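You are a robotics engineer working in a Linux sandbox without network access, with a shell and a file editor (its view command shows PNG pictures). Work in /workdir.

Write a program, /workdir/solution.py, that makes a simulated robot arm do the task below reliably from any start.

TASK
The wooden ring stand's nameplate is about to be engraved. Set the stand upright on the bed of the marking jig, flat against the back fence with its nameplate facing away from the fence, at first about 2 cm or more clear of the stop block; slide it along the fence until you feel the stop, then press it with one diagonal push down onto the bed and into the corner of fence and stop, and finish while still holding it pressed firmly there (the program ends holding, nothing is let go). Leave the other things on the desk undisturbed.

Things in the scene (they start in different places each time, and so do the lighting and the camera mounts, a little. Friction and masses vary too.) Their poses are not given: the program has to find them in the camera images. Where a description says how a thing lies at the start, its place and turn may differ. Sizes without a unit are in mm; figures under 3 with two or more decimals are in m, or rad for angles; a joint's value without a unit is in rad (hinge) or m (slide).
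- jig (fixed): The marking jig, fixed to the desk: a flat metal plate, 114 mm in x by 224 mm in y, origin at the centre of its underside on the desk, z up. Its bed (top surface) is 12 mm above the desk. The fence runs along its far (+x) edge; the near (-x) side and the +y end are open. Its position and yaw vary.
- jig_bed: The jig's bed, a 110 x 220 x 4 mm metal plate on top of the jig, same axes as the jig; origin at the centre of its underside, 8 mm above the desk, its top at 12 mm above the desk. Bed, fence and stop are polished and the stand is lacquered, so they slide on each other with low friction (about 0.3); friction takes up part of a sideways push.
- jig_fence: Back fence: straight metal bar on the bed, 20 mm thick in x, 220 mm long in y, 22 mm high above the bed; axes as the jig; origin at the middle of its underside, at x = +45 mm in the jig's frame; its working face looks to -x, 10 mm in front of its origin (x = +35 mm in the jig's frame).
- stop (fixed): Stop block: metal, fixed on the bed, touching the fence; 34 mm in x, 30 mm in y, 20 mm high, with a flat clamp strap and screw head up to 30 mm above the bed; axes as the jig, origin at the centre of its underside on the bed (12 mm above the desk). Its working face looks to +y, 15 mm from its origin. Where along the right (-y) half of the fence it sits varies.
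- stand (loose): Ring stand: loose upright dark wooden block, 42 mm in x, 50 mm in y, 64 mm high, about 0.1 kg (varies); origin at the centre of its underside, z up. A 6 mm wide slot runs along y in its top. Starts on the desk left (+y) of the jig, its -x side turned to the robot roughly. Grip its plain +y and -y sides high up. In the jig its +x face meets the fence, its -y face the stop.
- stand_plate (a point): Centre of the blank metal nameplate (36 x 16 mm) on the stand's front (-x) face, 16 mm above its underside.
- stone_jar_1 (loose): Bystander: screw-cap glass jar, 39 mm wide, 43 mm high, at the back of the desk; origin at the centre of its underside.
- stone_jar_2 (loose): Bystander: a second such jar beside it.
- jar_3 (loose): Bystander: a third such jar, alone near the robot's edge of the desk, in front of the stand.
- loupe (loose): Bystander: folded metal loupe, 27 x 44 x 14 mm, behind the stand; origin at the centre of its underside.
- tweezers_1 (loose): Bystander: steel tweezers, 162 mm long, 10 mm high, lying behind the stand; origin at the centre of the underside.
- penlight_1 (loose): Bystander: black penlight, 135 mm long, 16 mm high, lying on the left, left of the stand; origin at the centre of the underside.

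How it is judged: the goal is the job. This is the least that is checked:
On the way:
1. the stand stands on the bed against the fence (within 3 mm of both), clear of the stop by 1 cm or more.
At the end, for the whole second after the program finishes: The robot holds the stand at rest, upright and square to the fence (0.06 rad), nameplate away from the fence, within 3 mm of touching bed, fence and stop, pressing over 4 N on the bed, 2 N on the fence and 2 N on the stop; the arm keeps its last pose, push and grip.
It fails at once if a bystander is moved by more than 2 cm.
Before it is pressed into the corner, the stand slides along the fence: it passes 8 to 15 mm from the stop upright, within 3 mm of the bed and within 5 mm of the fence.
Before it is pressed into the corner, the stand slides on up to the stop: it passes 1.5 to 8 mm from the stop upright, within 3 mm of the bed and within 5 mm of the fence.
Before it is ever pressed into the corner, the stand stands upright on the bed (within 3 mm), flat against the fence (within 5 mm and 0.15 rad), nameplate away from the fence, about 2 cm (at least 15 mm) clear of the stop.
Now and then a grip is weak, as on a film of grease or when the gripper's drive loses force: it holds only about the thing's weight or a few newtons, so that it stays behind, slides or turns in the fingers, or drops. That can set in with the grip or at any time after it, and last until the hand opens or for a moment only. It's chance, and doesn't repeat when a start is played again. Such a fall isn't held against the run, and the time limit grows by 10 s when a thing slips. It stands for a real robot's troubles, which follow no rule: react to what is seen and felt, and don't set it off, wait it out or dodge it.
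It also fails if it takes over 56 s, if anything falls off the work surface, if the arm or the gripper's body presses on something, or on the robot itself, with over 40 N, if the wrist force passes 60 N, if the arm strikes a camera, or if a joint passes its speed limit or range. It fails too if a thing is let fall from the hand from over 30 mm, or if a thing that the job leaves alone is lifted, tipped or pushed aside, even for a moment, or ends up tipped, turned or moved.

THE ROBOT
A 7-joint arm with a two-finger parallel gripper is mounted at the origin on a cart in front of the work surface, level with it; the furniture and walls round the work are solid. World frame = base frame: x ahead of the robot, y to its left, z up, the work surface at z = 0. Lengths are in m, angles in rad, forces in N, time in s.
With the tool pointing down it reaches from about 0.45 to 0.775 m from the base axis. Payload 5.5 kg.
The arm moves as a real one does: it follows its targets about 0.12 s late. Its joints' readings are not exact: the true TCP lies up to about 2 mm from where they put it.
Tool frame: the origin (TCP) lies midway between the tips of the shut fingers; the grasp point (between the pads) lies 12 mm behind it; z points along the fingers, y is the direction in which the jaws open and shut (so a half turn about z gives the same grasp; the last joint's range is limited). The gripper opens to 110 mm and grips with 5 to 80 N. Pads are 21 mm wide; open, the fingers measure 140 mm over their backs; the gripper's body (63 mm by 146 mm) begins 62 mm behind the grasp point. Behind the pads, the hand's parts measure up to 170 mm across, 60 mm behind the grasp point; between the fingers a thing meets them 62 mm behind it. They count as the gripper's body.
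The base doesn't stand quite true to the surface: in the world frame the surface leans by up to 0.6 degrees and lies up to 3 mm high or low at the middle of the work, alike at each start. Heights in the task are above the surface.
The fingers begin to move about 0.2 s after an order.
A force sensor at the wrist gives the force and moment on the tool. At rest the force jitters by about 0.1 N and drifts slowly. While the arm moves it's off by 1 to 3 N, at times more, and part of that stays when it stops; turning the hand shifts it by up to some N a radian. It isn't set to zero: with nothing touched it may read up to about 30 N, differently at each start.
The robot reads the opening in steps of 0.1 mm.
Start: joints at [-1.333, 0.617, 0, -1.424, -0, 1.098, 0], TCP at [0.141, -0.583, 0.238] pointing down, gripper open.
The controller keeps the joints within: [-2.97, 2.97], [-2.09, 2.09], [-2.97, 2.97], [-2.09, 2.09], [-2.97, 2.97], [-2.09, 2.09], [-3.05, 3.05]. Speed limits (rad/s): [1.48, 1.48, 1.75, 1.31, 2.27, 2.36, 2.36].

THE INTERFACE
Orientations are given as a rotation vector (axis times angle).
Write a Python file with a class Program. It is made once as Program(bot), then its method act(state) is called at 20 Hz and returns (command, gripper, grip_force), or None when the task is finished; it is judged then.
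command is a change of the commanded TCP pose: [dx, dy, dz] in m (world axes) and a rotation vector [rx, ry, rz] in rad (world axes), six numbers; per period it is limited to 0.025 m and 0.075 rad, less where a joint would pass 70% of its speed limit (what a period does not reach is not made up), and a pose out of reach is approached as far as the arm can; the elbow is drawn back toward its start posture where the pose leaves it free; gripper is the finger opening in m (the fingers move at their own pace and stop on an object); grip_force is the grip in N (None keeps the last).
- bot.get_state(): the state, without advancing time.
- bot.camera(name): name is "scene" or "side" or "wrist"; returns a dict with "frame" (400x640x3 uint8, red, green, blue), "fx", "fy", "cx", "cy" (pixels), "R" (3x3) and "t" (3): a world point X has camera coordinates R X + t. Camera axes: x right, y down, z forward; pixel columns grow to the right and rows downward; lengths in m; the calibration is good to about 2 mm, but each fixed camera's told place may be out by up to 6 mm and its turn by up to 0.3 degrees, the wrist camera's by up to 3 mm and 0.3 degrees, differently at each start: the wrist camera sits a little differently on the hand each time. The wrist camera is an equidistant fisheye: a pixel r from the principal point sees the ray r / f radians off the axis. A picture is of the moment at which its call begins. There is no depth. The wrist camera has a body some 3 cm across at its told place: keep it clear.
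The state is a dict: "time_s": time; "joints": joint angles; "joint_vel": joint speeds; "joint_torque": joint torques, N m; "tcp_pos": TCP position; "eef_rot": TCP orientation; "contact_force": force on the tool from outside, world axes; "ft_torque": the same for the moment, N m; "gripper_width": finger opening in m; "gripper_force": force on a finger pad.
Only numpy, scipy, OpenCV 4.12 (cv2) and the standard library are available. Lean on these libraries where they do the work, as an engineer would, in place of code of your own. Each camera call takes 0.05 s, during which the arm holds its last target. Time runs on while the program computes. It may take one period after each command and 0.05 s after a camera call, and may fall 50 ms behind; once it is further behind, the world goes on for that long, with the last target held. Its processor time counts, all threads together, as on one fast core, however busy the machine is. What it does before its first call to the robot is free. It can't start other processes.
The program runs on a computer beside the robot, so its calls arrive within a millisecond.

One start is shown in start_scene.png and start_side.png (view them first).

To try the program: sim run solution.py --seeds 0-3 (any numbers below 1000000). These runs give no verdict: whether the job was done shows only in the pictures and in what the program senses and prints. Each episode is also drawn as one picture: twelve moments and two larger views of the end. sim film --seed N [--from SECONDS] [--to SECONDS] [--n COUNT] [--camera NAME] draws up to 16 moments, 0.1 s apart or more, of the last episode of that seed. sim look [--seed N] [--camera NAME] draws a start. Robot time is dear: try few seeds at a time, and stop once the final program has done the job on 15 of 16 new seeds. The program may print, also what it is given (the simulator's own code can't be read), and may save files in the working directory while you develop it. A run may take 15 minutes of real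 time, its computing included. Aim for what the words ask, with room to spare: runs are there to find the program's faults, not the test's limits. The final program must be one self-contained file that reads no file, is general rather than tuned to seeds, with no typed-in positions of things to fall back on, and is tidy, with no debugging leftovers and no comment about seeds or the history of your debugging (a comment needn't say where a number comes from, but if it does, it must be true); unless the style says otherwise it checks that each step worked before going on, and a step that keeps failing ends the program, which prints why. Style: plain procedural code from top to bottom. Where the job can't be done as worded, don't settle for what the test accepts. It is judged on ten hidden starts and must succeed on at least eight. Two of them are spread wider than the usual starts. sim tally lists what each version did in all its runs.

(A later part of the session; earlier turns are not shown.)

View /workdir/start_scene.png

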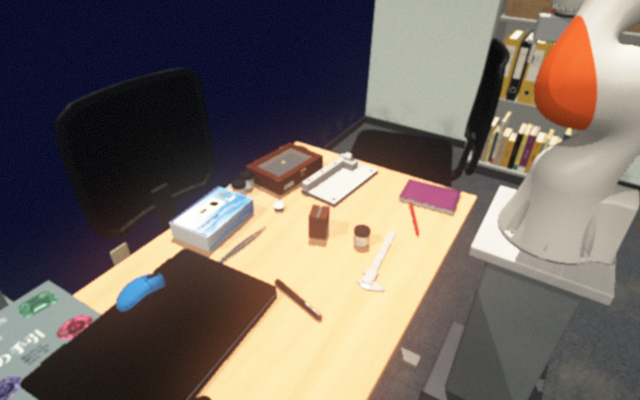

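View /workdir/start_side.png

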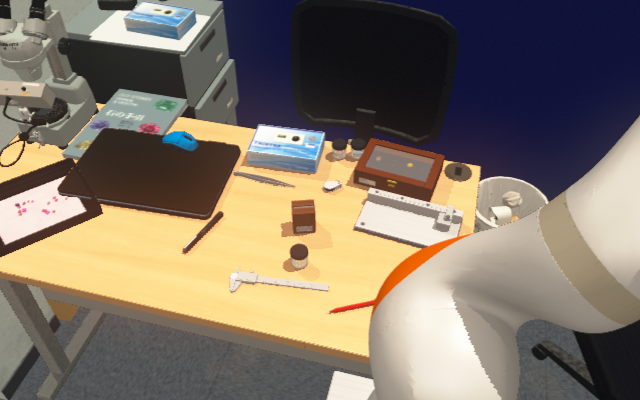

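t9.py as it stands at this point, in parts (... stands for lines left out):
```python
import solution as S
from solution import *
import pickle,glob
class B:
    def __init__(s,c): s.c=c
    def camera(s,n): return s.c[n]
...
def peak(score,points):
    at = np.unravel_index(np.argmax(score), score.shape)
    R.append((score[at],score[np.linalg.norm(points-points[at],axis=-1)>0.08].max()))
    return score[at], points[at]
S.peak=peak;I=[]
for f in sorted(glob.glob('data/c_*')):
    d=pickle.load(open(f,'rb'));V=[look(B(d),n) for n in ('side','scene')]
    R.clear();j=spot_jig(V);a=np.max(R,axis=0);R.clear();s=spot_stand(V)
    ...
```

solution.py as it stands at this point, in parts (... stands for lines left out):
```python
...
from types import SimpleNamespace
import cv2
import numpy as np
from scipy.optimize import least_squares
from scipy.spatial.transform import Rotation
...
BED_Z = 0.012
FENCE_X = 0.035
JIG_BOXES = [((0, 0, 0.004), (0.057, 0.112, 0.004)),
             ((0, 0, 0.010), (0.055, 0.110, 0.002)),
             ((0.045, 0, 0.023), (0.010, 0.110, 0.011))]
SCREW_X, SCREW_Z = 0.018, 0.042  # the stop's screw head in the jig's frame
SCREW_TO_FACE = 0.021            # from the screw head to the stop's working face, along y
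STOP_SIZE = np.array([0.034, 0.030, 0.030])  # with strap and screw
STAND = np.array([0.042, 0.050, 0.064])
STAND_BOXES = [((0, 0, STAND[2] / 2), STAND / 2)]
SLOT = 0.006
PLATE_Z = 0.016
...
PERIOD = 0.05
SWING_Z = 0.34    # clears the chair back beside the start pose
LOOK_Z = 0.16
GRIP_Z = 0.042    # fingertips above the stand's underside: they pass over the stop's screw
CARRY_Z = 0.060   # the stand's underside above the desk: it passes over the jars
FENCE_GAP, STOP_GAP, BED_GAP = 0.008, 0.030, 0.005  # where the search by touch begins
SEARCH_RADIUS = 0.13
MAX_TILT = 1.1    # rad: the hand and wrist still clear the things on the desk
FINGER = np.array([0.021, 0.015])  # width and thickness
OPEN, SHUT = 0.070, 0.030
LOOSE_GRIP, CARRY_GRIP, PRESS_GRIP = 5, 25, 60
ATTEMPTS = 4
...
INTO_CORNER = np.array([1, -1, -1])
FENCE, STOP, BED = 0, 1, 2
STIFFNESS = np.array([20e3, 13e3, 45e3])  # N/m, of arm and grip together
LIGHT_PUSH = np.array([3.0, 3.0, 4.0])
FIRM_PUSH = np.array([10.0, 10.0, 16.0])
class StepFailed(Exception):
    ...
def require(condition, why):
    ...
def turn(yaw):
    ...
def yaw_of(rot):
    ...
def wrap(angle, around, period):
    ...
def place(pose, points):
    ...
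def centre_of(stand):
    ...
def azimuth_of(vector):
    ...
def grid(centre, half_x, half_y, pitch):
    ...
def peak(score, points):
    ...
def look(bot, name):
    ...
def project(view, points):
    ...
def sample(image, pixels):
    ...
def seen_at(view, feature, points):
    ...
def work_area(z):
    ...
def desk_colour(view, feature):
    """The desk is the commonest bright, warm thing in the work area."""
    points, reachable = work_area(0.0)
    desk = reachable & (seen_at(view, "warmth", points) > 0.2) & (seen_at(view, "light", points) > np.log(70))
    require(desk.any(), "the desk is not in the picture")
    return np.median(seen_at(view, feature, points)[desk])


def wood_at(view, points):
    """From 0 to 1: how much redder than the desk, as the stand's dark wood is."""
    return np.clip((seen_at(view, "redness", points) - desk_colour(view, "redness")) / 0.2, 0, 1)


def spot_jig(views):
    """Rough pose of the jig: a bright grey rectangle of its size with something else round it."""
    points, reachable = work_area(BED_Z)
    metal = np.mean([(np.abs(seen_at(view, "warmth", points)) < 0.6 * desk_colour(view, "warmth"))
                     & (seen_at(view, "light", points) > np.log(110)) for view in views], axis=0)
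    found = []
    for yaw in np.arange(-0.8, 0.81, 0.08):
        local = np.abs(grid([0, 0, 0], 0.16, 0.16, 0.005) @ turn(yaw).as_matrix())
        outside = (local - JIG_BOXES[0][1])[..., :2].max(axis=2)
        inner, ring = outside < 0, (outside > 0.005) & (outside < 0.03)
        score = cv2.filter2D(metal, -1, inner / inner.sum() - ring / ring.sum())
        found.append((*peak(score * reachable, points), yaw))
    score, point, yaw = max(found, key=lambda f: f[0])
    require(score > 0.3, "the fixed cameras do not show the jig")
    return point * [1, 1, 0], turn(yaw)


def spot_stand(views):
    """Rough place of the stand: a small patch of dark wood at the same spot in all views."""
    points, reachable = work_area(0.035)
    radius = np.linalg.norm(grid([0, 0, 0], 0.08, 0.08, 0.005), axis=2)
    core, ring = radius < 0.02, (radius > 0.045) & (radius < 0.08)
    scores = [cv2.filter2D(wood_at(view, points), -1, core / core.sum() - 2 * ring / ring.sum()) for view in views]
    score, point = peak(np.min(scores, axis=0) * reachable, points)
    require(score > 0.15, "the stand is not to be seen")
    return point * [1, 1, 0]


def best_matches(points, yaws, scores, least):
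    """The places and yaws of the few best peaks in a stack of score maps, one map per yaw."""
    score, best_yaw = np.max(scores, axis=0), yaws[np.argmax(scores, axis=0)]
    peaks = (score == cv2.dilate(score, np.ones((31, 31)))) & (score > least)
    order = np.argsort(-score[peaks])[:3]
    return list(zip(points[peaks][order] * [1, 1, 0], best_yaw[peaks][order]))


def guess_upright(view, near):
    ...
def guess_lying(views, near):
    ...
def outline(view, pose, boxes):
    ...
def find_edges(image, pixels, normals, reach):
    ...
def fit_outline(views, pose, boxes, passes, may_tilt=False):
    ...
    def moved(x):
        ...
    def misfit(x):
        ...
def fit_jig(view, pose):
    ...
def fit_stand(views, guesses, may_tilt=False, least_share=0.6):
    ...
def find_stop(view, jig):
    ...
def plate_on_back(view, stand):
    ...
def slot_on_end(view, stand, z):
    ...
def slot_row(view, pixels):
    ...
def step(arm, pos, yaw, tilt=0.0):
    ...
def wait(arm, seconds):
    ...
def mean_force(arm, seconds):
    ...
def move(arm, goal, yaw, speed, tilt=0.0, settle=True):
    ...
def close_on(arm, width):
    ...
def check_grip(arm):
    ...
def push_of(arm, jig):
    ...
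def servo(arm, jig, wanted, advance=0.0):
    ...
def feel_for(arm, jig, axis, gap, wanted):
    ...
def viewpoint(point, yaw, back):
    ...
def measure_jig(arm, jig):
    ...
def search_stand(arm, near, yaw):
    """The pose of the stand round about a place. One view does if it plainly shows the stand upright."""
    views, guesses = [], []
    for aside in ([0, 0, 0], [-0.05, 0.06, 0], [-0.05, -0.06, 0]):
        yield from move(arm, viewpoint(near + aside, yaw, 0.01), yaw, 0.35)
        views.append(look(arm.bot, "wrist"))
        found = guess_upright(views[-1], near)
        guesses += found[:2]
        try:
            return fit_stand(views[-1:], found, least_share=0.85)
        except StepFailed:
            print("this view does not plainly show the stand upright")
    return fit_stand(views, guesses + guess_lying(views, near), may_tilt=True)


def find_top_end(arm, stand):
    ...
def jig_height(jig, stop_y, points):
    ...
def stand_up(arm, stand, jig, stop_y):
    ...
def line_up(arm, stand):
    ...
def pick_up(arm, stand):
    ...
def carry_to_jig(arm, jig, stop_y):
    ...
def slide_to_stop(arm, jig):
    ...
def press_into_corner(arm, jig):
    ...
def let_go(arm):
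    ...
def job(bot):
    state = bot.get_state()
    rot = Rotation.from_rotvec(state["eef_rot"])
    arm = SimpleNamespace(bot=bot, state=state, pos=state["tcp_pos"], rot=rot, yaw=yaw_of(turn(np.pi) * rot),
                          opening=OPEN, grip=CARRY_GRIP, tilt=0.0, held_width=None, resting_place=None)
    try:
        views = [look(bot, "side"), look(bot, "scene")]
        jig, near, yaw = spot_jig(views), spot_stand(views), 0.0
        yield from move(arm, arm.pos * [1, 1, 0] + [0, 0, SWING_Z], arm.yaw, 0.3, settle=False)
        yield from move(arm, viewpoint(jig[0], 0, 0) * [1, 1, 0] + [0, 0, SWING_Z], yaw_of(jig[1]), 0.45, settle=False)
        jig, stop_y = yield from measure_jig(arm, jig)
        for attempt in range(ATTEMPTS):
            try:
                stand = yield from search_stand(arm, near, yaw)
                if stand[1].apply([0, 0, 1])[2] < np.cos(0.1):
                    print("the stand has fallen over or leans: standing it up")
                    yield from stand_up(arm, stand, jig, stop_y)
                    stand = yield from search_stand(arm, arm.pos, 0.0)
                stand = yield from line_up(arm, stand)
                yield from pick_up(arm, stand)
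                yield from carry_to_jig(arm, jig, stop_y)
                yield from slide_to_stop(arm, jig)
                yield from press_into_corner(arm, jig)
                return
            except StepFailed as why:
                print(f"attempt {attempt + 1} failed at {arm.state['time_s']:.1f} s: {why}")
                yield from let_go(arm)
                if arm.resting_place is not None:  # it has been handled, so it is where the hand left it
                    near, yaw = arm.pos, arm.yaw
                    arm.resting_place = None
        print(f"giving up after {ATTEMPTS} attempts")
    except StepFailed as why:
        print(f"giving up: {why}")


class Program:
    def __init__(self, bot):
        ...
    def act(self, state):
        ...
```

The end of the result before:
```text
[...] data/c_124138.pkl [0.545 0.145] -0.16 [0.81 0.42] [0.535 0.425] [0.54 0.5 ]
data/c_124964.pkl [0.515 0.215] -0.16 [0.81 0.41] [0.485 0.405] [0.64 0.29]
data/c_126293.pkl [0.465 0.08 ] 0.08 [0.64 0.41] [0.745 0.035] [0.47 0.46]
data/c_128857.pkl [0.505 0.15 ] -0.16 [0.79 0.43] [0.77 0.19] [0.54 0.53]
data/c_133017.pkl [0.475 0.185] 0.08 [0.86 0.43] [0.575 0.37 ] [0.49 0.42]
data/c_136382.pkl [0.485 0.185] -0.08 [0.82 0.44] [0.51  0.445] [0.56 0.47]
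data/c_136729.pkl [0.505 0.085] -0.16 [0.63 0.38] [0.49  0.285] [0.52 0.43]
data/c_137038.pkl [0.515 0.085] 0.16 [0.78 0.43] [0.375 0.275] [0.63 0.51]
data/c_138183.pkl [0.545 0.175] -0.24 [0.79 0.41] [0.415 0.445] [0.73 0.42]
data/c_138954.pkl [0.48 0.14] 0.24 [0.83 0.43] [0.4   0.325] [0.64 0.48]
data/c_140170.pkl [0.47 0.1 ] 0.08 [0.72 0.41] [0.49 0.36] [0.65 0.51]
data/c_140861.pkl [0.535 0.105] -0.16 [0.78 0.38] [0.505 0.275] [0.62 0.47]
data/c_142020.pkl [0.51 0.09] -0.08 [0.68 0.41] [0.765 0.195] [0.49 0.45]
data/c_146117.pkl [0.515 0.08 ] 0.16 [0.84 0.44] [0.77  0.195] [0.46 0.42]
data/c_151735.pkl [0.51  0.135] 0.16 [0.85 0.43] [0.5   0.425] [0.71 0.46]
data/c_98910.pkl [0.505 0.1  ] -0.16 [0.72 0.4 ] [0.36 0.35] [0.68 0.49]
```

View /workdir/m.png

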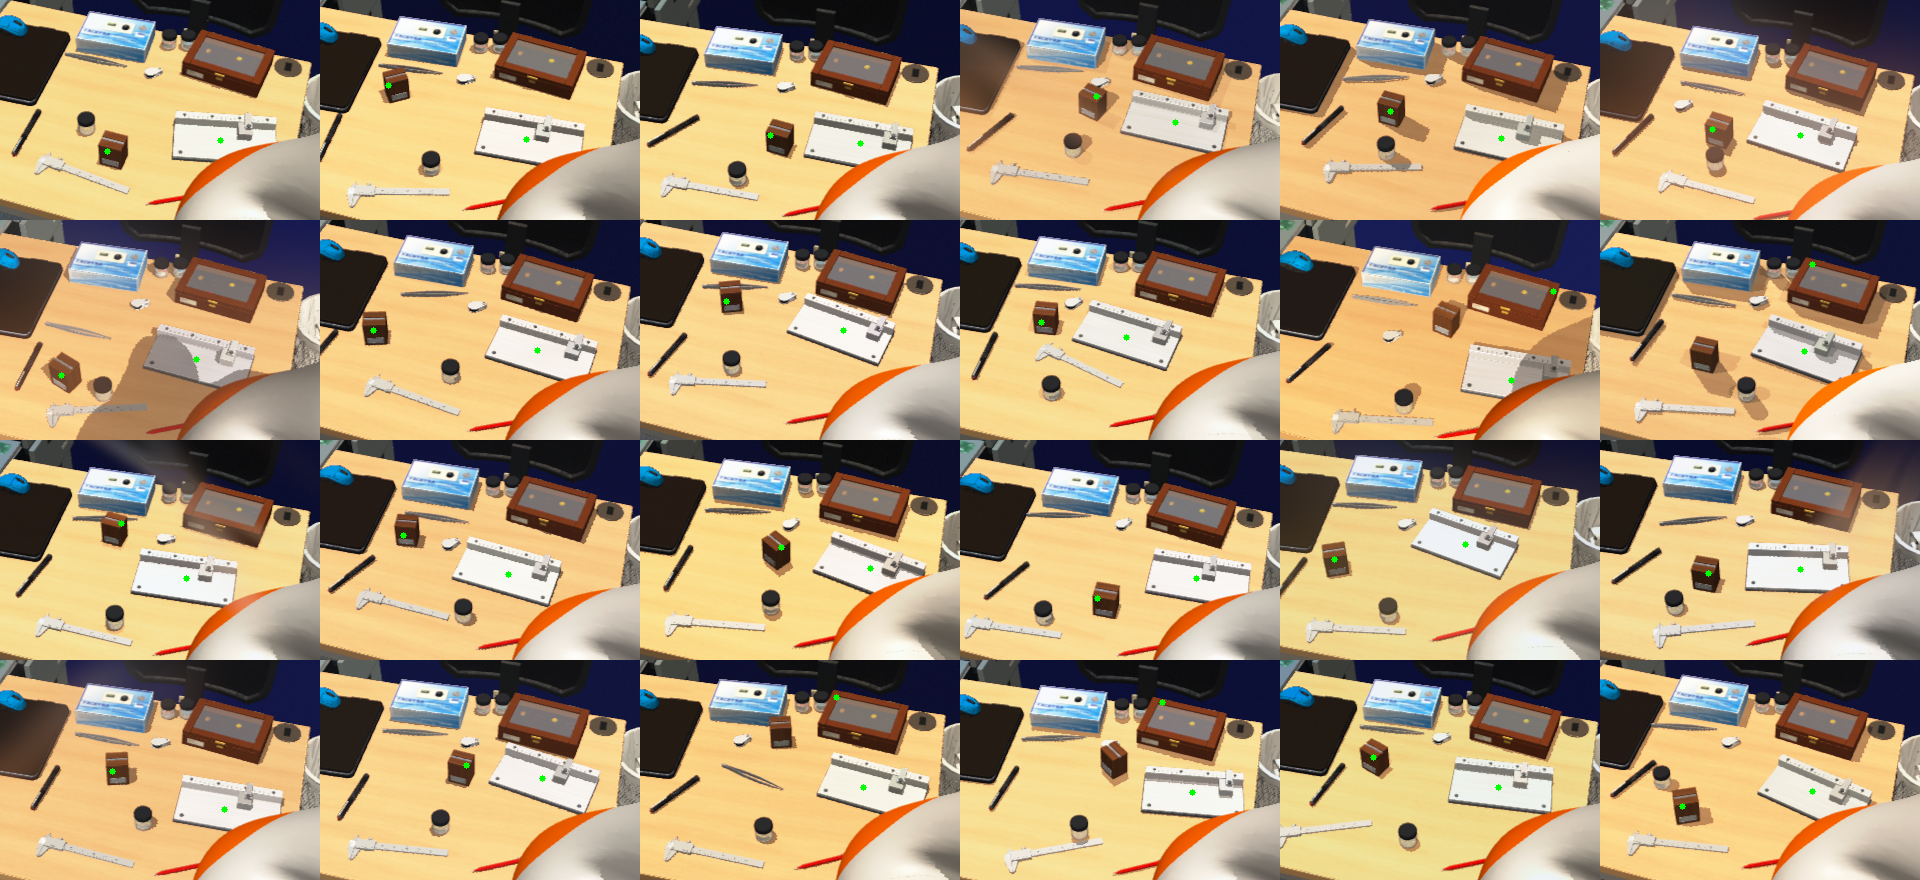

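```bash
cd /workdir; python3 - <<'E'
s=open('solution.py').read()
i=s.index('def spot_stand');j=s.index('def best_matches')
s=s[:i]+'''def spot_stand(views, jig):
    """Rough place of the stand, left of the jig: in each view, dark wood of its outline with no wood round it."""
    half_height = STAND[2] / 2
    points, reachable = work_area(half_height)
    reachable &= points[..., 1] > jig[0][1] + 0.08
    offsets = grid([0, 0, 0], 0.11, 0.11, 0.005)[..., :2]
    scores = []
    for view in views:
        sight = points[reachable].mean(axis=0) - view["eye"]
        smear = sight[:2] / sight[2] * half_height  # how far from its middle its ends appear on the grid
        along = np.clip(offsets @ smear / (smear @ smear), -1, 1)
        distance = np.linalg.norm(offsets - along[..., None] * smear, axis=2)
        inner, ring = distance < 0.02, (distance > 0.033) & (distance < 0.055)
        wood = np.clip((seen_at(view, "redness", points) - desk_colour(view, "redness") - 0.03) / 0.15, 0, 1)
        scores.append(cv2.filter2D(wood, -1, inner / inner.sum() - 2 * ring / ring.sum()))
    score, point = peak(np.mean(scores, axis=0) * reachable, points)
    require(score > 0.2, "the fixed cameras do not show the stand")
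    return point * [1, 1, 0]


'''+s[j:]
i=s.index('def wood_at');j=s.index('def spot_jig')
s=s[:i]+s[j:]
s=s.replace('''        jig, near, yaw = spot_jig(views), spot_stand(views), 0.0
''','''        jig = spot_jig(views)
        near, yaw = spot_stand(views, jig), 0.0
''')
open('solution.py','w').write(s)
E
sed -i 's/spot_stand(V)/spot_stand(V,j)/' t9.py; python3 t9.py
cat > t10.py <<'E'
from solution import *
import pickle,glob
class B:
    def __init__(s,c): s.c=c
    def camera(s,n): return s.c
for n in sorted(glob.glob('data/v_*'))[:3]:
    D=pickle.load(open(n,'rb'));V=[look(B(c),'wrist') for s,c in D['w']]
    for c,f,(a,b) in (((0.66,0.14),'redness',(0,2)),((0.69,0.42),'light',(0,2))):
        r=[]
        for z in np.arange(0.02,0.1,0.002):
            g=grid([*c,z],0.025,0.07,0.001);A,Bb=[cv2.Sobel(seen_at(V[k],f,g),-1,0,1)**2+cv2.Sobel(seen_at(V[k],f,g),-1,1,0)**2 for k in (a,b)]
            r.append((round(np.corrcoef(A.ravel()**.5,Bb.ravel()**.5)[0,1],2),round(z,3)))
        print(c,[tuple(map(float,x)) for x in sorted(r)[-3:]])
E
python3 t10.py
```

View /workdir/m.png

```text
data/c_109497.pkl [0.475 0.095] 0.24 [0.73 0.42] [0.355 0.3  ] [0.74 0.15]
data/c_110698.pkl [0.48  0.115] 0.08 [0.76 0.41] [0.535 0.44 ] [0.78 0.2 ]
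data/c_110971.pkl [0.49  0.075] -0.0 [0.68 0.39] [0.44  0.245] [0.81 0.22]
data/c_112942.pkl [0.535 0.105] -0.0 [0.84 0.38] [0.525 0.295] [0.61 0.18]
data/c_114282.pkl [0.495 0.095] -0.0 [0.68 0.39] [0.485 0.35 ] [0.65 0.18]
data/c_114624.pkl [0.505 0.15 ] -0.0 [0.8 0.4] [0.445 0.325] [0.56 0.08]
data/c_117720.pkl [0.48 0.14] -0.0 [0.82 0.42] [0.345 0.4  ] [0.53 0.13]
data/c_121374.pkl [0.51  0.115] -0.0 [0.8 0.4] [0.445 0.465] [0.77 0.2 ]
data/c_124138.pkl [0.545 0.145] -0.16 [0.81 0.42] [0.545 0.415] [0.69 0.16]
data/c_124964.pkl [0.515 0.215] -0.16 [0.81 0.41] [0.495 0.4  ] [0.74 0.23]
data/c_126293.pkl [0.465 0.08 ] 0.08 [0.64 0.41] [0.565 0.255] [0.28 0.15]
data/c_128857.pkl [0.505 0.15 ] -0.16 [0.79 0.43] [0.405 0.35 ] [0.48 0.15]
data/c_133017.pkl [0.475 0.185] 0.08 [0.86 0.43] [0.56 0.38] [0.71 0.1 ]
data/c_136382.pkl [0.485 0.185] -0.08 [0.82 0.44] [0.52  0.435] [0.7  0.04]
data/c_136729.pkl [0.505 0.085] -0.16 [0.63 0.38] [0.48 0.29] [0.69 0.14]
data/c_137038.pkl [0.515 0.085] 0.16 [0.78 0.43] [0.375 0.255] [0.77 0.17]
data/c_138183.pkl [0.545 0.175] -0.24 [0.79 0.41] [0.415 0.44 ] [0.83 0.21]
data/c_138954.pkl [0.48 0.14] 0.24 [0.83 0.43] [0.4   0.325] [0.73 0.15]
data/c_140170.pkl [0.47 0.1 ] 0.08 [0.72 0.41] [0.5  0.35] [0.8  0.15]
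data/c_140861.pkl [0.535 0.105] -0.16 [0.78 0.38] [0.505 0.29 ] [0.78 0.18]
data/c_142020.pkl [0.51 0.09] -0.08 [0.68 0.41] [0.615 0.305] [0.49 0.18]
data/c_146117.pkl [0.515 0.08 ] 0.16 [0.84 0.44] [0.54  0.265] [0.59 0.18]
data/c_151735.pkl [0.51  0.135] 0.16 [0.85 0.43] [0.505 0.425] [0.83 0.16]
data/c_98910.pkl [0.505 0.1  ] -0.16 [0.72 0.4 ] [0.365 0.34 ] [0.75 0.18]
(0.66, 0.14) [(0.65, 0.04), (0.67, 0.036), (0.67, 0.038)]
(0.69, 0.42) [(0.51, 0.046), (0.54, 0.042), (0.57, 0.044)]
(0.66, 0.14) [(0.68, 0.042), (0.69, 0.038), (0.7, 0.04)]
(0.69, 0.42) [(0.58, 0.04), (0.59, 0.036), (0.6, 0.038)]
(0.66, 0.14) [(0.62, 0.036), (0.63, 0.04), (0.64, 0.038)]
(0.69, 0.42) [(0.51, 0.034), (0.52, 0.036), (0.52, 0.038)]
```

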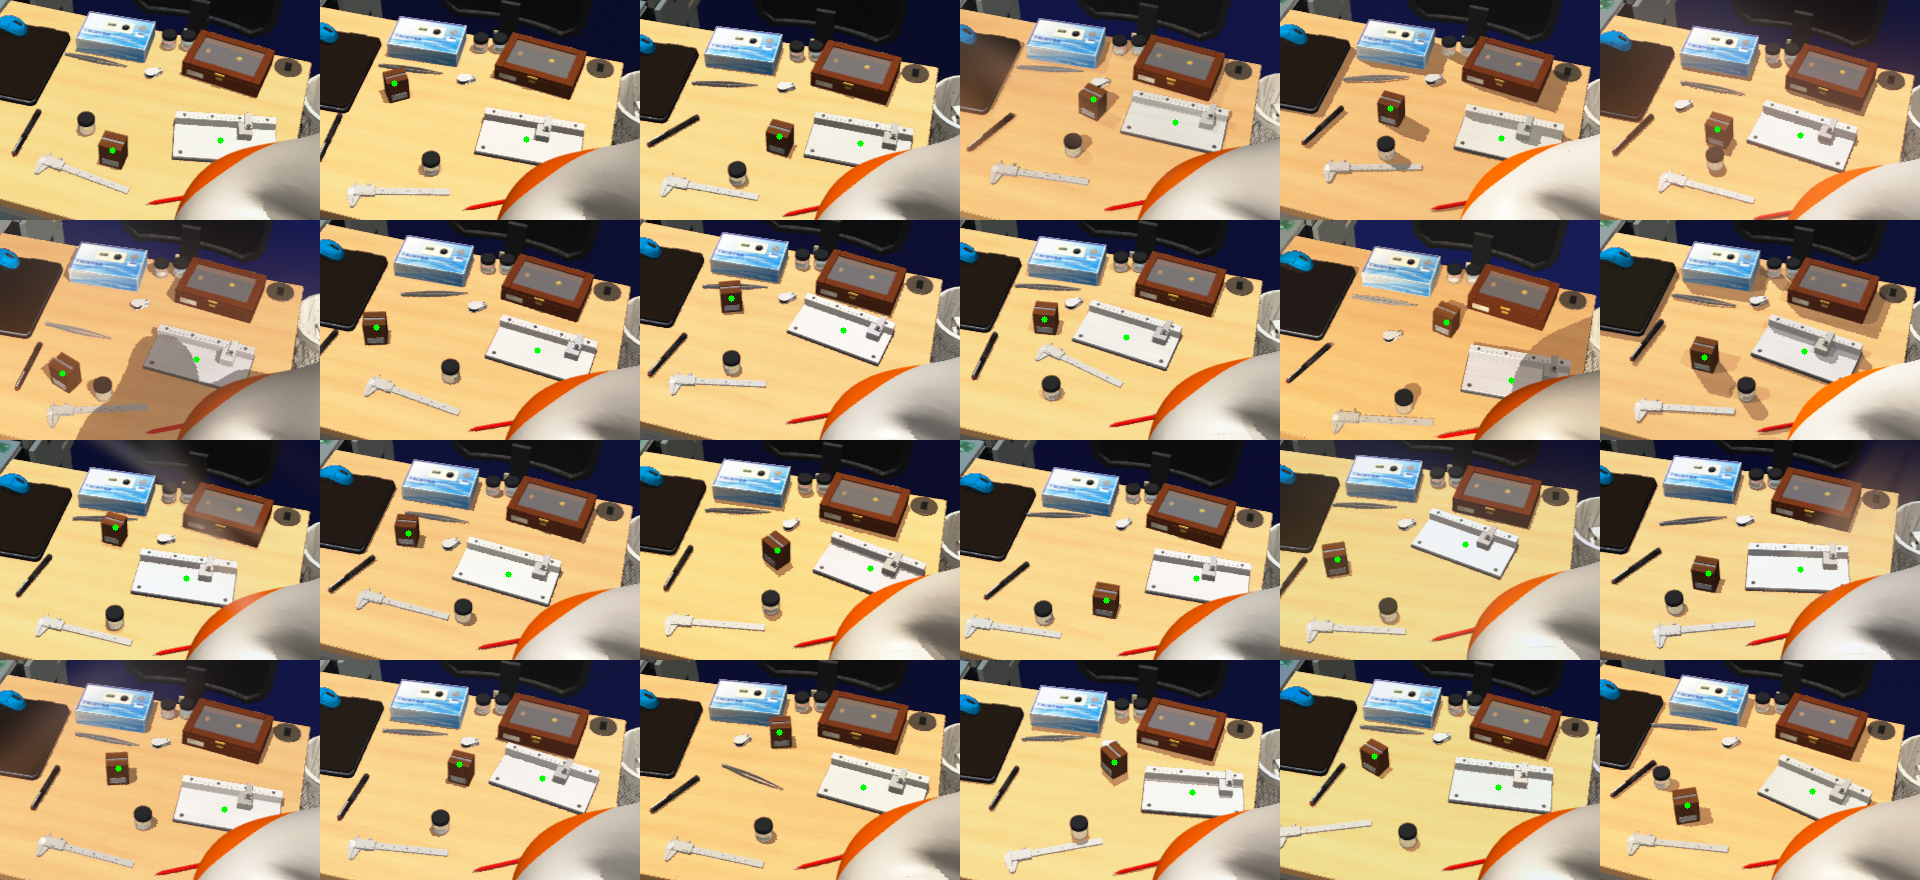

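```bash
cd /workdir; cp solution.py bak.py; for w in 1.5 1.2 1.0; do for r in 0.055 0.048; do sed "s/inner.sum() - 2 \* ring/inner.sum() - $w * ring/; s/(distance < 0.055)/(distance < $r)/" bak.py > solution.py; echo $w $r; python3 t9.py | python3 -c "
import sys,re
R=[list(map(float,l.rsplit('[',1)[1].strip(' ]\n').split())) for l in sys.stdin]
print(sorted((round(a-b,2),a) for a,b in R)[:4])"; done; done; cp bak.py solution.py
```

```text
1.5 0.055
[(0.18, 0.42), (0.28, 0.58), (0.32, 0.55), (0.34, 0.65)]
1.5 0.048
[(0.15, 0.39), (0.26, 0.56), (0.33, 0.53), (0.33, 0.61)]
1.2 0.055
[(0.19, 0.51), (0.27, 0.6), (0.27, 0.64), (0.32, 0.7)]
1.2 0.048
[(0.16, 0.48), (0.25, 0.62), (0.28, 0.58), (0.3, 0.66)]
1.0 0.055
[(0.19, 0.56), (0.23, 0.63), (0.26, 0.68), (0.27, 0.72)]
1.0 0.048
[(0.16, 0.54), (0.24, 0.61), (0.24, 0.66), (0.25, 0.69)]
```

```bash
cd /workdir; sed -i "s/inner.sum() - 2 \* ring/inner.sum() - 1.3 * ring/" solution.py
python3 - <<'E'
s=open('/workdir/solution.py').read()
s=s.replace("guess_lying(views, near), may_tilt=True)","guess_lying(views, near), may_tilt=True, least_share=0.65)")
open('/workdir/solution.py','w').write(s)
E
ls -tr data/c_* | cat -n | grep -E "126293|142020|117720|109497|128857|112942|114624|124964"; cat solution.py
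```

```text
     2	data/c_114624.pkl
     7	data/c_112942.pkl
    12	data/c_126293.pkl
    17	data/c_109497.pkl
    18	data/c_117720.pkl
    19	data/c_124964.pkl
    23	data/c_142020.pkl
    24	data/c_128857.pkl
"""Set the ring stand on the marking jig, slide it along the fence to the stop and press it into the corner.

The fixed cameras give rough places, the wrist camera exact ones; bed, fence and stop are then found by touch.
Steps that take time are generators that yield one command per period. job() at the bottom is the whole plan.
Lengths are in m. A pose is (position, Rotation); a box is (centre, half sizes) in its thing's frame.
"""
from types import SimpleNamespace

import cv2
import numpy as np
from scipy.optimize import least_squares
from scipy.spatial.transform import Rotation

# The things
BED_Z = 0.012
FENCE_X = 0.035
JIG_BOXES = [((0, 0, 0.004), (0.057, 0.112, 0.004)),
             ((0, 0, 0.010), (0.055, 0.110, 0.002)),
             ((0.045, 0, 0.023), (0.010, 0.110, 0.011))]
SCREW_X, SCREW_Z = 0.018, 0.042  # the stop's screw head in the jig's frame
SCREW_TO_FACE = 0.021            # from the screw head to the stop's working face, along y
STOP_SIZE = np.array([0.034, 0.030, 0.030])  # with strap and screw
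STAND = np.array([0.042, 0.050, 0.064])
STAND_BOXES = [((0, 0, STAND[2] / 2), STAND / 2)]
SLOT = 0.006
PLATE_Z = 0.016

# The moves
PERIOD = 0.05
SWING_Z = 0.34    # clears the chair back beside the start pose
LOOK_Z = 0.16
GRIP_Z = 0.042    # fingertips above the stand's underside: they pass over the stop's screw
CARRY_Z = 0.060   # the stand's underside above the desk: it passes over the jars
FENCE_GAP, STOP_GAP, BED_GAP = 0.008, 0.030, 0.005  # where the search by touch begins
SEARCH_RADIUS = 0.13
MAX_TILT = 1.1    # rad: the hand and wrist still clear the things on the desk
FINGER = np.array([0.021, 0.015])  # width and thickness
OPEN, SHUT = 0.070, 0.030
LOOSE_GRIP, CARRY_GRIP, PRESS_GRIP = 5, 25, 60
ATTEMPTS = 4

# The touch. Pushes are forces of the hand on the jig along INTO_CORNER: on the fence, the stop and the bed.
INTO_CORNER = np.array([1, -1, -1])
FENCE, STOP, BED = 0, 1, 2
STIFFNESS = np.array([20e3, 13e3, 45e3])  # N/m, of arm and grip together
LIGHT_PUSH = np.array([3.0, 3.0, 4.0])
FIRM_PUSH = np.array([10.0, 10.0, 16.0])


class StepFailed(Exception):
    """A step did not work; the message says why."""


def require(condition, why):
    if not condition:
        raise StepFailed(why)


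# ---------------------------------------------------------------- geometry

def turn(yaw):
    return Rotation.from_rotvec([0, 0, yaw])


def yaw_of(rot):
    return azimuth_of(rot.apply([1, 0, 0]))


def wrap(angle, around, period):
    return around + (angle - around + period / 2) % period - period / 2


def place(pose, points):
    return np.asarray(points) @ pose[1].as_matrix().T + pose[0]


def centre_of(stand):
    return place(stand, STAND_BOXES[0][0])


def azimuth_of(vector):
    return np.arctan2(vector[1], vector[0])


def grid(centre, half_x, half_y, pitch):
    x, y = np.meshgrid(*(np.arange(-half, half + pitch / 2, pitch) for half in (half_x, half_y)), indexing="ij")
    return np.dstack([x, y, 0 * x]) + centre


def peak(score, points):
    at = np.unravel_index(np.argmax(score), score.shape)
    return score[at], points[at]


# ---------------------------------------------------------------- pictures

def look(bot, name):
    """Take a picture and add colour features. The ratios hardly change in shadow; the plain ones place edges truly."""
    view = dict(bot.camera(name))
    red, green, blue = cv2.split(cv2.GaussianBlur(view["frame"].astype(np.float32), (0, 0), 0.8) + 2)
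    view.update(warmth=np.log(red / blue), redness=np.log(red / green), light=np.log((red + green + blue) / 3),
                green=green / 100, yellow=(red - blue) / 100,
                fisheye=name == "wrist", eye=-view["R"].T @ view["t"])
    return view


def project(view, points):
    p = points @ view["R"].T + view["t"]
    if view["fisheye"]:
        off_axis = np.maximum(np.hypot(p[..., 0], p[..., 1]), 1e-9)
        scale = np.arctan2(off_axis, p[..., 2]) / off_axis
    else:
        scale = 1 / p[..., 2]
    return p[..., :2] * scale[..., None] * [view["fx"], view["fy"]] + [view["cx"], view["cy"]]


def sample(image, pixels):
    return cv2.remap(image, pixels.astype(np.float32), None, cv2.INTER_LINEAR, borderMode=cv2.BORDER_REPLICATE)


def seen_at(view, feature, points):
    """A colour feature at a two-dimensional array of world points."""
    return sample(view[feature], project(view, points))


def work_area(z):
    """A 5 mm grid in front of the robot, and which of its points are about within reach."""
    points = grid([0.55, 0.1, z], 0.30, 0.55, 0.005)
    radius = np.hypot(points[..., 0], points[..., 1])
    return points, (radius > 0.40) & (radius < 0.82)


def desk_colour(view, feature):
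    """The desk is the commonest bright, warm thing in the work area."""
    points, reachable = work_area(0.0)
    desk = reachable & (seen_at(view, "warmth", points) > 0.2) & (seen_at(view, "light", points) > np.log(70))
    require(desk.any(), "the desk is not in the picture")
    return np.median(seen_at(view, feature, points)[desk])


def spot_jig(views):
    """Rough pose of the jig: a bright grey rectangle of its size with something else round it."""
    points, reachable = work_area(BED_Z)
    metal = np.mean([(np.abs(seen_at(view, "warmth", points)) < 0.6 * desk_colour(view, "warmth"))
                     & (seen_at(view, "light", points) > np.log(110)) for view in views], axis=0)
    found = []
    for yaw in np.arange(-0.8, 0.81, 0.08):
        local = np.abs(grid([0, 0, 0], 0.16, 0.16, 0.005) @ turn(yaw).as_matrix())
        outside = (local - JIG_BOXES[0][1])[..., :2].max(axis=2)
        inner, ring = outside < 0, (outside > 0.005) & (outside < 0.03)
        score = cv2.filter2D(metal, -1, inner / inner.sum() - ring / ring.sum())
        found.append((*peak(score * reachable, points), yaw))
    score, point, yaw = max(found, key=lambda f: f[0])
    require(score > 0.3, "the fixed cameras do not show the jig")
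    return point * [1, 1, 0], turn(yaw)


def spot_stand(views, jig):
    """Rough place of the stand, left of the jig: in each view, dark wood of its outline with no wood round it."""
    half_height = STAND[2] / 2
    points, reachable = work_area(half_height)
    reachable &= points[..., 1] > jig[0][1] + 0.08
    offsets = grid([0, 0, 0], 0.11, 0.11, 0.005)[..., :2]
    scores = []
    for view in views:
        sight = points[reachable].mean(axis=0) - view["eye"]
        smear = sight[:2] / sight[2] * half_height  # how far from its middle its ends appear on the grid
        along = np.clip(offsets @ smear / (smear @ smear), -1, 1)
        distance = np.linalg.norm(offsets - along[..., None] * smear, axis=2)
        inner, ring = distance < 0.02, (distance > 0.033) & (distance < 0.055)
        wood = np.clip((seen_at(view, "redness", points) - desk_colour(view, "redness") - 0.03) / 0.15, 0, 1)
        scores.append(cv2.filter2D(wood, -1, inner / inner.sum() - 1.3 * ring / ring.sum()))
    score, point = peak(np.mean(scores, axis=0) * reachable, points)
    require(score > 0.2, "the fixed cameras do not show the stand")
    return point * [1, 1, 0]


def best_matches(points, yaws, scores, least):
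    """The places and yaws of the few best peaks in a stack of score maps, one map per yaw."""
    score, best_yaw = np.max(scores, axis=0), yaws[np.argmax(scores, axis=0)]
    peaks = (score == cv2.dilate(score, np.ones((31, 31)))) & (score > least)
    order = np.argsort(-score[peaks])[:3]
    return list(zip(points[peaks][order] * [1, 1, 0], best_yaw[peaks][order]))


def guess_upright(view, near):
    """Likely rough poses of an upright stand, up to a half turn: a grey slot between two wooden halves."""
    points = grid(near * [1, 1, 0] + [0, 0, STAND[2]], SEARCH_RADIUS, SEARCH_RADIUS, 0.0015)
    redness = np.clip(seen_at(view, "redness", points), 0, 0.45)
    yaws = np.arange(-np.pi / 2, np.pi / 2, np.pi / 24)
    scores = []
    for yaw in yaws:
        local = grid([0, 0, 0], 0.042, 0.042, 0.0015) @ turn(yaw).as_matrix()
        outside = (np.abs(local) - STAND / 2).max(axis=2)
        top, ring = outside < 0, (outside > 0.002) & (outside < 0.009)
        parts = [top & (local[..., 0] > SLOT / 2), top & (local[..., 0] < -SLOT / 2),
                 top & (np.abs(local[..., 0]) < SLOT / 2), ring]
        back, front, slot, around = (cv2.filter2D(redness, -1, part / part.sum()) for part in parts)
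        scores.append(np.minimum(back, front) - np.maximum(slot, (slot + around) / 2))
    return [(point, turn(yaw)) for point, yaw in best_matches(points, yaws, scores, 0.12)]


def guess_lying(views, near):
    """Likely rough poses of a lying stand: a dark red rectangle in all views, with either kind of side up."""
    points = grid(near * [1, 1, 0] + [0, 0, 0.048], SEARCH_RADIUS, SEARCH_RADIUS, 0.002)
    wood = np.min([np.clip(seen_at(view, "redness", points), 0, 0.4)
                   - 0.15 * np.maximum(seen_at(view, "light", points), np.log(50)) for view in views], axis=0)
    yaws = np.arange(-np.pi / 2, np.pi / 2, np.pi / 18)
    scores = []
    for yaw in yaws:
        local = grid([0, 0, 0], 0.06, 0.06, 0.002) @ turn(yaw).as_matrix()
        outside = (np.abs(local) - [STAND[2] / 2, STAND[:2].mean() / 2, 1]).max(axis=2)
        inner, ring = outside < 0, (outside > 0.002) & (outside < 0.014)
        scores.append(cv2.filter2D(wood, -1, inner / inner.sum() - ring / ring.sum()))
    guesses = []
    for point, yaw in best_matches(points, yaws, scores, 0.08):
        for roll in (0, np.pi / 2):
            rot = Rotation.from_euler("ZYZ", [yaw, np.pi / 2, roll])
            guesses.append((point + [0, 0, 0.025] - rot.apply(STAND_BOXES[0][0]), rot))
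    return guesses


def outline(view, pose, boxes):
    """Points on the outline of a set of boxes (in the thing's frame) and their outward normals in the picture."""
    eye = pose[1].inv().apply(view["eye"] - pose[0])
    points, normals = [], []
    for box in boxes:
        centre, half = np.array(box)
        middle = project(view, place(pose, centre))
        for along in np.flatnonzero(half > 0.008):
            across = [(along + 1) % 3, (along + 2) % 3]
            for sides in ((1, 1), (1, -1), (-1, 1), (-1, -1)):
                if np.sum(sides * (eye - centre)[across] > half[across]) != 1:
                    continue  # an edge is on the outline when just one of its two faces is seen
                edge = np.tile(centre, (int(half[along] / 0.002), 1))
                edge[:, along] += np.linspace(-1, 1, len(edge)) * (half[along] - 0.003)
                edge[:, across] += sides * half[across]
                pixels = project(view, place(pose, edge))
                normal = np.gradient(pixels, axis=0)[:, ::-1] * [1, -1]
                normal *= np.sign(np.sum(normal * (pixels - middle), axis=1, keepdims=True))
                free = np.ones(len(edge), bool)
                for other in boxes:
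                    if other is not box:  # the line of sight must miss the other boxes
                        slabs = (other[0] + np.outer([-1, 1], other[1]) - eye)[:, None] / (edge - eye)
                        free &= slabs.min(axis=0).max(axis=1) > slabs.max(axis=0).min(axis=1)
                points.append(edge[free])
                normals.append((normal / np.linalg.norm(normal, axis=1, keepdims=True))[free])
    return np.vstack(points), np.vstack(normals)


def find_edges(image, pixels, normals, reach):
    """Where the image rises most steeply along each normal, within reach pixels, and how steeply."""
    offsets = np.arange(-reach - 1, reach + 1.1, 0.5)
    lines = pixels[:, None] + offsets[:, None] * normals[:, None]
    aside = normals[:, None, ::-1] * [1, -1]
    profile = np.mean([sample(image, lines + k * aside) for k in (-1.5, 0, 1.5)], axis=0)
    slope = profile[:, 4:] - profile[:, :-4]
    steepest = slope.max(axis=1)
    near_best = np.abs(np.arange(slope.shape[1]) - slope.argmax(axis=1)[:, None]) < 5
    weight = np.maximum(slope - 0.6 * steepest[:, None], 1e-9) * near_best
    shift = weight @ offsets[2:-2] / weight.sum(axis=1)
    return pixels + shift[:, None] * normals, steepest


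def fit_outline(views, pose, boxes, passes, may_tilt=False):
    """Move a pose until its outline lies on the edges seen. A pass is a colour feature, the sign of its outward
    change at the outline, and a reach in pixels. Returns the pose and the share of the outline that is on an edge."""
    axes = np.eye(3) if may_tilt else np.eye(3)[2:]

    def moved(x):
        return pose[0] + x[:3] * 0.001, Rotation.from_rotvec(x[3:] @ axes * 0.01) * pose[1]

    def misfit(x):
        trial = moved(x)
        return np.concatenate([np.sum((project(view, place(trial, points)) - edges) * normals, axis=1)
                               for view, points, normals, edges in matches])

    for feature, sign, reach in passes:
        matches, total = [], 0
        for view in views:
            points, normals = outline(view, pose, boxes)
            edges, steepness = find_edges(sign * view[feature], project(view, place(pose, points)), normals, reach)
            clear = steepness > 0.06
            matches.append((view, points[clear], normals[clear], edges[clear]))
            total += len(points)
        if sum(len(match[1]) for match in matches) < total / 4:
            return pose, 0.0
        result = least_squares(misfit, np.zeros(3 + len(axes)), loss="cauchy", f_scale=reach / 4, max_nfev=12)
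        pose = moved(result.x)
    return pose, np.sum(np.abs(result.fun) < 1.2) / total


def fit_jig(view, pose):
    passes = [("warmth", 1, 20), ("warmth", 1, 10), ("warmth", 1, 5), ("yellow", 1, 2)]
    pose, share = fit_outline([view], pose, JIG_BOXES, passes)
    require(share > 0.6 and abs(pose[0][2]) < 0.015, "the jig's outline does not fit the picture")
    return pose


def fit_stand(views, guesses, may_tilt=False, least_share=0.6):
    """The pose that fits best, of those that come out resting at the height of desk or bed."""
    passes = [("redness", -1, 8), ("redness", -1, 6), ("redness", -1, 4), ("green", 1, 2), ("green", 1, 2)]
    fits = [fit_outline(views, guess, STAND_BOXES, passes, may_tilt) for guess in guesses]
    fits = [(pose, share) for pose, share in fits if share > least_share
            and -0.016 < centre_of(pose)[2] - np.abs(pose[1].as_matrix()[2]) @ STAND / 2 < 0.024]
    require(fits, "the stand's outline fits nowhere in the picture")
    return max(fits, key=lambda fit: fit[1])[0]


def find_stop(view, jig):
    """The y of the stop's working face in the jig's frame, from the dark round screw head on top of the stop."""
    centres = grid([SCREW_X, -0.05, SCREW_Z], 0.003, 0.06, 0.001).reshape(-1, 3)
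    angles = np.linspace(0, 2 * np.pi, 16, endpoint=False)
    spokes = np.column_stack([np.cos(angles), np.sin(angles), 0 * angles])
< truncated lines 323-355 >
..., yaw, tilt=0.0):
    """Command a pose for one period. The yaw is where the camera's side of the hand faces; with no tilt the hand
    points down, with a positive one it leans to the camera's side."""
    rot = Rotation.from_euler("ZY", [yaw, np.pi + tilt])
    yield np.r_[pos - arm.pos, (rot * arm.rot.inv()).as_rotvec()], arm.opening, arm.grip
    arm.pos, arm.yaw, arm.tilt, arm.rot, arm.state = pos, yaw, tilt, rot, arm.bot.get_state()
    if arm.held_width and arm.state["gripper_width"] < arm.held_width - 0.004:
        arm.held_width = None
        raise StepFailed("the stand slipped out of the fingers")


def wait(arm, seconds):
    for _ in range(round(seconds / PERIOD)):
        yield from step(arm, arm.pos, arm.yaw, arm.tilt)


def mean_force(arm, seconds):
    forces = []
    for _ in range(round(seconds / PERIOD)):
        yield from wait(arm, PERIOD)
        forces.append(arm.state["contact_force"])
    return np.mean(forces, axis=0)


def move(arm, goal, yaw, speed, tilt=0.0, settle=True):
    """Move smoothly, on an arc about the base, at no more than the given speed. Fails on a knock."""
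    start, end = (np.array([np.hypot(p[0], p[1]), azimuth_of(p), p[2], *angles])
                  for p, *angles in ((arm.pos, arm.yaw, arm.tilt), (goal, yaw, tilt)))
    length = np.linalg.norm((end - start)[:3] * [1, max(start[0], end[0]), 1])
    seconds = 1.5 * max(length / speed, abs(yaw - arm.yaw) / 1.1, abs(tilt - arm.tilt) / 0.7)
    count = int(max(seconds, 0.4) / PERIOD)
    free_force = arm.state["contact_force"]
    for s in np.arange(1, count + 1) / count:
        radius, azimuth, z, *angles = start + (end - start) * s * s * (3 - 2 * s)
        yield from step(arm, np.array([radius * np.cos(azimuth), radius * np.sin(azimuth), z]), *angles)
        require(np.linalg.norm(arm.state["contact_force"] - free_force) < 25, "the hand ran into something")
    if settle:
        yield from wait(arm, 0.3)
        rot = Rotation.from_rotvec(arm.state["eef_rot"])
        if np.linalg.norm(arm.state["tcp_pos"] - goal) > 0.003 or (rot * arm.rot.inv()).magnitude() > 0.01:
            arm.pos, arm.rot = arm.state["tcp_pos"], rot  # the controller has dropped what it could not reach
            raise StepFailed("the arm did not reach its target")


def close_on(arm, width):
    arm.opening, arm.grip = SHUT, CARRY_GRIP
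    yield from wait(arm, 0.5)
    require(abs(arm.state["gripper_width"] - width) < 0.002, "the fingers did not close on the stand's sides")
    arm.held_width = width


def check_grip(arm):
    """Fails if the fingers have lost force or the stand has moved in them since it was gripped."""
    require(arm.state["gripper_force"] > CARRY_GRIP / 2, "the grip has lost its force")
    shift = slot_row(look(arm.bot, "wrist"), arm.slot_pixels) - arm.slot_row
    require(abs(shift) < 1.5, "the stand has shifted in the fingers")


def push_of(arm, jig):
    return jig[1].inv().apply(arm.free_force - arm.state["contact_force"]) * INTO_CORNER


def servo(arm, jig, wanted, advance=0.0):
    """One period of force control toward the wanted pushes (nan: none), plus an advance toward the corner."""
    travel = 0.2 * np.nan_to_num(wanted - push_of(arm, jig)) / STIFFNESS + advance
    yield from step(arm, arm.pos + jig[1].apply(travel * INTO_CORNER), arm.yaw)


def feel_for(arm, jig, axis, gap, wanted):
    """Advance over about the given gap until the bed, fence or stop is felt, keeping the wanted pushes on the
    others; then ease to a light push on it too, which is noted in wanted."""
    name = ("fence", "stop", "bed")[axis]
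    direction = np.eye(3)[axis]
    start = arm.pos
    periods = 0
    while push_of(arm, jig)[axis] < 2.0 + 0.4 * np.nansum(wanted):  # well over what friction explains
        left = gap - jig[1].inv().apply(arm.pos - start) @ (direction * INTO_CORNER)
        require(left > -0.007, f"the {name} was not felt where it was seen")
        speed = 0.015 if left > 0.006 else 0.003 if axis == BED else 0.004
        yield from servo(arm, jig, wanted, direction * speed * PERIOD)
        periods += 1
        if periods % 10 == 0:
            check_grip(arm)
    left = gap - jig[1].inv().apply(arm.state["tcp_pos"] - start) @ (direction * INTO_CORNER)
    require(left < 0.007, f"something is in the way to the {name}")
    wanted[axis] = LIGHT_PUSH[axis]
    lead = max(jig[1].inv().apply(arm.pos - arm.state["tcp_pos"]) @ (direction * INTO_CORNER), 0)
    yield from servo(arm, jig, np.full(3, np.nan), -direction * max(lead - wanted[axis] / STIFFNESS[axis], 0))
    yield from wait(arm, 0.15)
    for _ in range(10):
        yield from servo(arm, jig, wanted)
    check_grip(arm)


# ---------------------------------------------------------------- the steps

def viewpoint(point, yaw, back):
    """The TCP place, a little back from a thing, from which the wrist camera sees it clear of the fingers."""
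    pos = point * [1, 1, 0] + turn(yaw).apply([-back, 0, 0])
    radius = np.linalg.norm(pos)
    return pos * np.clip(radius, 0.46, 0.75) / radius + [0, 0, LOOK_Z]


def measure_jig(arm, jig):
    """Returns the jig's pose and the y of the stop's working face. Another viewpoint moves the arm's shadow."""
    yaw = yaw_of(jig[1])
    for aside in (0, -0.05, 0.05):
        yield from move(arm, viewpoint(place(jig, [0, aside, 0]), yaw, 0.03), yaw, 0.3)
        view = look(arm.bot, "wrist")
        try:
            fitted = fit_jig(view, jig)
            return fitted, find_stop(view, fitted)
        except StepFailed as why:
            print(f"looking again: {why}")
    raise StepFailed("the jig and its stop could not be measured")


def search_stand(arm, near, yaw):
    """The pose of the stand round about a place. One view does if it plainly shows the stand upright."""
    views, guesses = [], []
    for aside in ([0, 0, 0], [-0.05, 0.06, 0], [-0.05, -0.06, 0]):
        yield from move(arm, viewpoint(near + aside, yaw, 0.01), yaw, 0.35)
        views.append(look(arm.bot, "wrist"))
        found = guess_upright(views[-1], near)
        guesses += found[:2]
        try:
            return fit_stand(views[-1:], found, least_share=0.85)
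        except StepFailed:
            print("this view does not plainly show the stand upright")
    return fit_stand(views, guesses + guess_lying(views, near), may_tilt=True, least_share=0.65)


def find_top_end(arm, stand):
    """Look at one end of a lying stand; returns the pose, turned end for end if the slot says so."""
    axis = azimuth_of(stand[1].apply([0, 0, 1]))
    yaw = wrap(axis, arm.yaw, np.pi)
    yield from move(arm, centre_of(stand) + turn(yaw).apply([0.04, 0, 0.085]), yaw, 0.25)
    view = look(arm.bot, "wrist")
    stand = fit_stand([view], [stand])
    faces_top = np.cos(yaw - axis) > 0
    if slot_on_end(view, stand, STAND[2] if faces_top else 0) == faces_top:
        return stand
    return place(stand, [0, 0, STAND[2]]), stand[1] * Rotation.from_rotvec([np.pi, 0, 0])


def jig_height(jig, stop_y, points):
    """The height of the highest part of the jig that is under, or within 3 mm of, any of the points."""
    stop = (SCREW_X, stop_y - STOP_SIZE[1] / 2, BED_Z + STOP_SIZE[2] / 2), STOP_SIZE / 2
    local = jig[1].inv().apply(points - jig[0])
    tops = [centre[2] + half[2] for centre, half in JIG_BOXES + [stop]
            if np.any(np.all((np.abs(local - centre) - half)[:, :2] < 0.003, axis=1))]
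    return jig[0][2] + max(tops, default=0)


def stand_up(arm, stand, jig, stop_y):
    """Take a fallen or leaning stand by its two steepest sides, swing it upright and leave it on the bed."""
    if abs(stand[1].apply([0, 0, 1])[2]) < 0.7:
        stand = yield from find_top_end(arm, stand)
    axes = stand[1].as_matrix().T
    jaw_axis = np.argmin(np.abs(axes[:2, 2]))
    ahead = np.cross(axes[jaw_axis], [0, 0, 1])
    ahead *= np.copysign(1, ahead @ axes[2])
    lean = np.arctan2(ahead @ axes[2], axes[2, 2])
    yaw = wrap(azimuth_of(ahead), azimuth_of(stand[0]), 2 * np.pi)
    tilt = max(lean - MAX_TILT - 0.15, 0)  # the last bit of the lean is taken out as it lands
    grasp = place(stand, [0, 0, GRIP_Z])
    arm.opening = STAND[jaw_axis] + 0.016
    tips = grid([0, arm.opening / 2 + FINGER[1] / 2, 0], *FINGER / 2, 0.002).reshape(-1, 3)
    floor = jig_height(jig, stop_y, place((grasp, turn(yaw)), np.vstack([tips, -tips])))
    rise = max(floor + 0.007 - grasp[2], 0.002)
    require(rise < STAND[1 - jaw_axis] / 2 - 0.008, "the jig leaves the fingers no room beside the fallen stand")
    grasp = grasp + [0, 0, rise]
    yield from move(arm, grasp + [0, 0, 0.06], yaw, 0.25, tilt)
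    yield from move(arm, grasp, yaw, 0.08, tilt)
    yield from close_on(arm, STAND[jaw_axis])
    arm.resting_place = grasp
    spot = place(jig, [-0.015, stop_y + 0.065, BED_Z + GRIP_Z])
    above = [0, 0, CARRY_Z]
    yield from move(arm, grasp * [1, 1, 0] + [0, 0, spot[2]] + above, yaw, 0.15, tilt, settle=False)
    yaw = wrap(yaw_of(jig[1]) + np.pi / 2, yaw, np.pi)  # the hand will lean along the fence, where there is room
    tilt = max(tilt - lean, -MAX_TILT)
    yield from move(arm, spot + above, yaw, 0.25, settle=False)
    arm.resting_place = spot
    yield from move(arm, spot + [0, 0, 0.02], yaw, 0.1, tilt)
    yield from let_go(arm)


def line_up(arm, stand):
    """Bring the open hand over the stand, camera away from the nameplate, and measure the pose from close by."""
    stand = stand[0], turn(wrap(yaw_of(stand[1]), arm.yaw, np.pi))
    for _ in range(2):
        yaw = wrap(yaw_of(stand[1]), azimuth_of(stand[0]), 2 * np.pi)
        yield from move(arm, stand[0] + [0, 0, STAND[2] + 0.03], yaw, 0.25)
        view = look(arm.bot, "wrist")
        stand = fit_stand([view], [stand])
        if not plate_on_back(view, stand):
            return stand
        stand = stand[0], turn(np.pi) * stand[1]
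    raise StepFailed("it is not clear which face has the nameplate")


def pick_up(arm, stand):
    """Grip the stand, try the grip with a short lift, and raise it to carrying height."""
    yaw = wrap(yaw_of(stand[1]), arm.yaw, 2 * np.pi)
    arm.resting_place = stand[0] + [0, 0, GRIP_Z]
    yield from move(arm, arm.resting_place, yaw, 0.12)
    yield from close_on(arm, STAND[1])
    view = look(arm.bot, "wrist")
    arm.slot_pixels = project(view, place(stand, [[0, y, STAND[2]] for y in np.linspace(-0.015, 0.015, 15)]))
    arm.slot_row = slot_row(view, arm.slot_pixels)
    yield from move(arm, arm.resting_place + [0, 0, 0.008], yaw, 0.05)
    check_grip(arm)
    yield from move(arm, arm.pos * [1, 1, 0] + [0, 0, CARRY_Z + GRIP_Z], yaw, 0.15, settle=False)


def carry_to_jig(arm, jig, stop_y):
    """Bring the stand to just above the bed, square to the fence and clear of fence and stop."""
    yaw = yaw_of(jig[1])
    spot = place(jig, [FENCE_X - FENCE_GAP - STAND[0] / 2, stop_y + STOP_GAP + STAND[1] / 2, BED_Z + GRIP_Z])
    yield from move(arm, np.r_[spot[:2], arm.pos[2]], yaw, 0.3)
    arm.resting_place = spot
    check_grip(arm)
    yield from move(arm, spot + [0, 0, BED_GAP], yaw, 0.1)
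    check_grip(arm)


def slide_to_stop(arm, jig):
    """Set the stand on the bed, bring it against the fence, and slide it along both until the stop is felt."""
    arm.grip = PRESS_GRIP
    arm.free_force = yield from mean_force(arm, 0.3)
    wanted = np.full(3, np.nan)
    yield from feel_for(arm, jig, BED, BED_GAP, wanted)
    arm.resting_place = arm.state["tcp_pos"]
    yield from feel_for(arm, jig, FENCE, FENCE_GAP, wanted)
    yield from feel_for(arm, jig, STOP, STOP_GAP, wanted)


def press_into_corner(arm, jig):
    """One diagonal push; then see that it holds with the arm still."""
    start = arm.state["tcp_pos"]
    for share in np.minimum(np.arange(1, 31) / 15, 1):
        yield from servo(arm, jig, LIGHT_PUSH + share * (FIRM_PUSH - LIGHT_PUSH))
        require(np.linalg.norm(arm.state["tcp_pos"] - start) < 0.002, "the stand gives way in the fingers")
    yield from wait(arm, 0.5)
    check_grip(arm)
    yield from wait(arm, PERIOD)
    push = push_of(arm, jig)
    require(np.all(push > 0.75 * FIRM_PUSH), "the push does not hold")
    print("holding: {:.1f} N toward the fence, {:.1f} N toward the stop, {:.1f} N down".format(*push))


def let_go(arm):
    """Set a held stand down at its resting place, open the hand and rise."""
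    yield from step(arm, arm.state["tcp_pos"], arm.yaw, arm.tilt)
    if arm.held_width:
        arm.grip = LOOSE_GRIP  # it can then slide and right itself in the fingers as it lands
        try:
            yield from wait(arm, 0.25)
            yield from move(arm, arm.resting_place, arm.yaw, 0.05, arm.tilt)
        except StepFailed as why:
            print(f"while setting the stand down: {why}")
    arm.held_width, arm.opening = None, OPEN
    yield from step(arm, arm.state["tcp_pos"], arm.yaw, arm.tilt)
    yield from wait(arm, 0.4)
    yield from move(arm, arm.pos * [1, 1, 0] + [0, 0, LOOK_Z], arm.yaw, 0.25, arm.tilt, settle=False)


def job(bot):
    state = bot.get_state()
    rot = Rotation.from_rotvec(state["eef_rot"])
    arm = SimpleNamespace(bot=bot, state=state, pos=state["tcp_pos"], rot=rot, yaw=yaw_of(turn(np.pi) * rot),
                          opening=OPEN, grip=CARRY_GRIP, tilt=0.0, held_width=None, resting_place=None)
    try:
        views = [look(bot, "side"), look(bot, "scene")]
        jig = spot_jig(views)
        near, yaw = spot_stand(views, jig), 0.0
        yield from move(arm, arm.pos * [1, 1, 0] + [0, 0, SWING_Z], arm.yaw, 0.3, settle=False)
        yield from move(arm, viewpoint(jig[0], 0, 0) * [1, 1, 0] + [0, 0, SWING_Z], yaw_of(jig[1]), 0.45, settle=False)
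        jig, stop_y = yield from measure_jig(arm, jig)
        for attempt in range(ATTEMPTS):
            try:
                stand = yield from search_stand(arm, near, yaw)
                if stand[1].apply([0, 0, 1])[2] < np.cos(0.1):
                    print("the stand has fallen over or leans: standing it up")
                    yield from stand_up(arm, stand, jig, stop_y)
                    stand = yield from search_stand(arm, arm.pos, 0.0)
                stand = yield from line_up(arm, stand)
                yield from pick_up(arm, stand)
                yield from carry_to_jig(arm, jig, stop_y)
                yield from slide_to_stop(arm, jig)
                yield from press_into_corner(arm, jig)
                return
            except StepFailed as why:
                print(f"attempt {attempt + 1} failed at {arm.state['time_s']:.1f} s: {why}")
                yield from let_go(arm)
                if arm.resting_place is not None:  # it has been handled, so it is where the hand left it
                    near, yaw = arm.pos, arm.yaw
                    arm.resting_place = None
        print(f"giving up after {ATTEMPTS} attempts")
    except StepFailed as why:
        print(f"giving up: {why}")


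class Program:
    def __init__(self, bot):
        self.commands = job(bot)

    def act(self, state):
        return next(self.commands, None)
```

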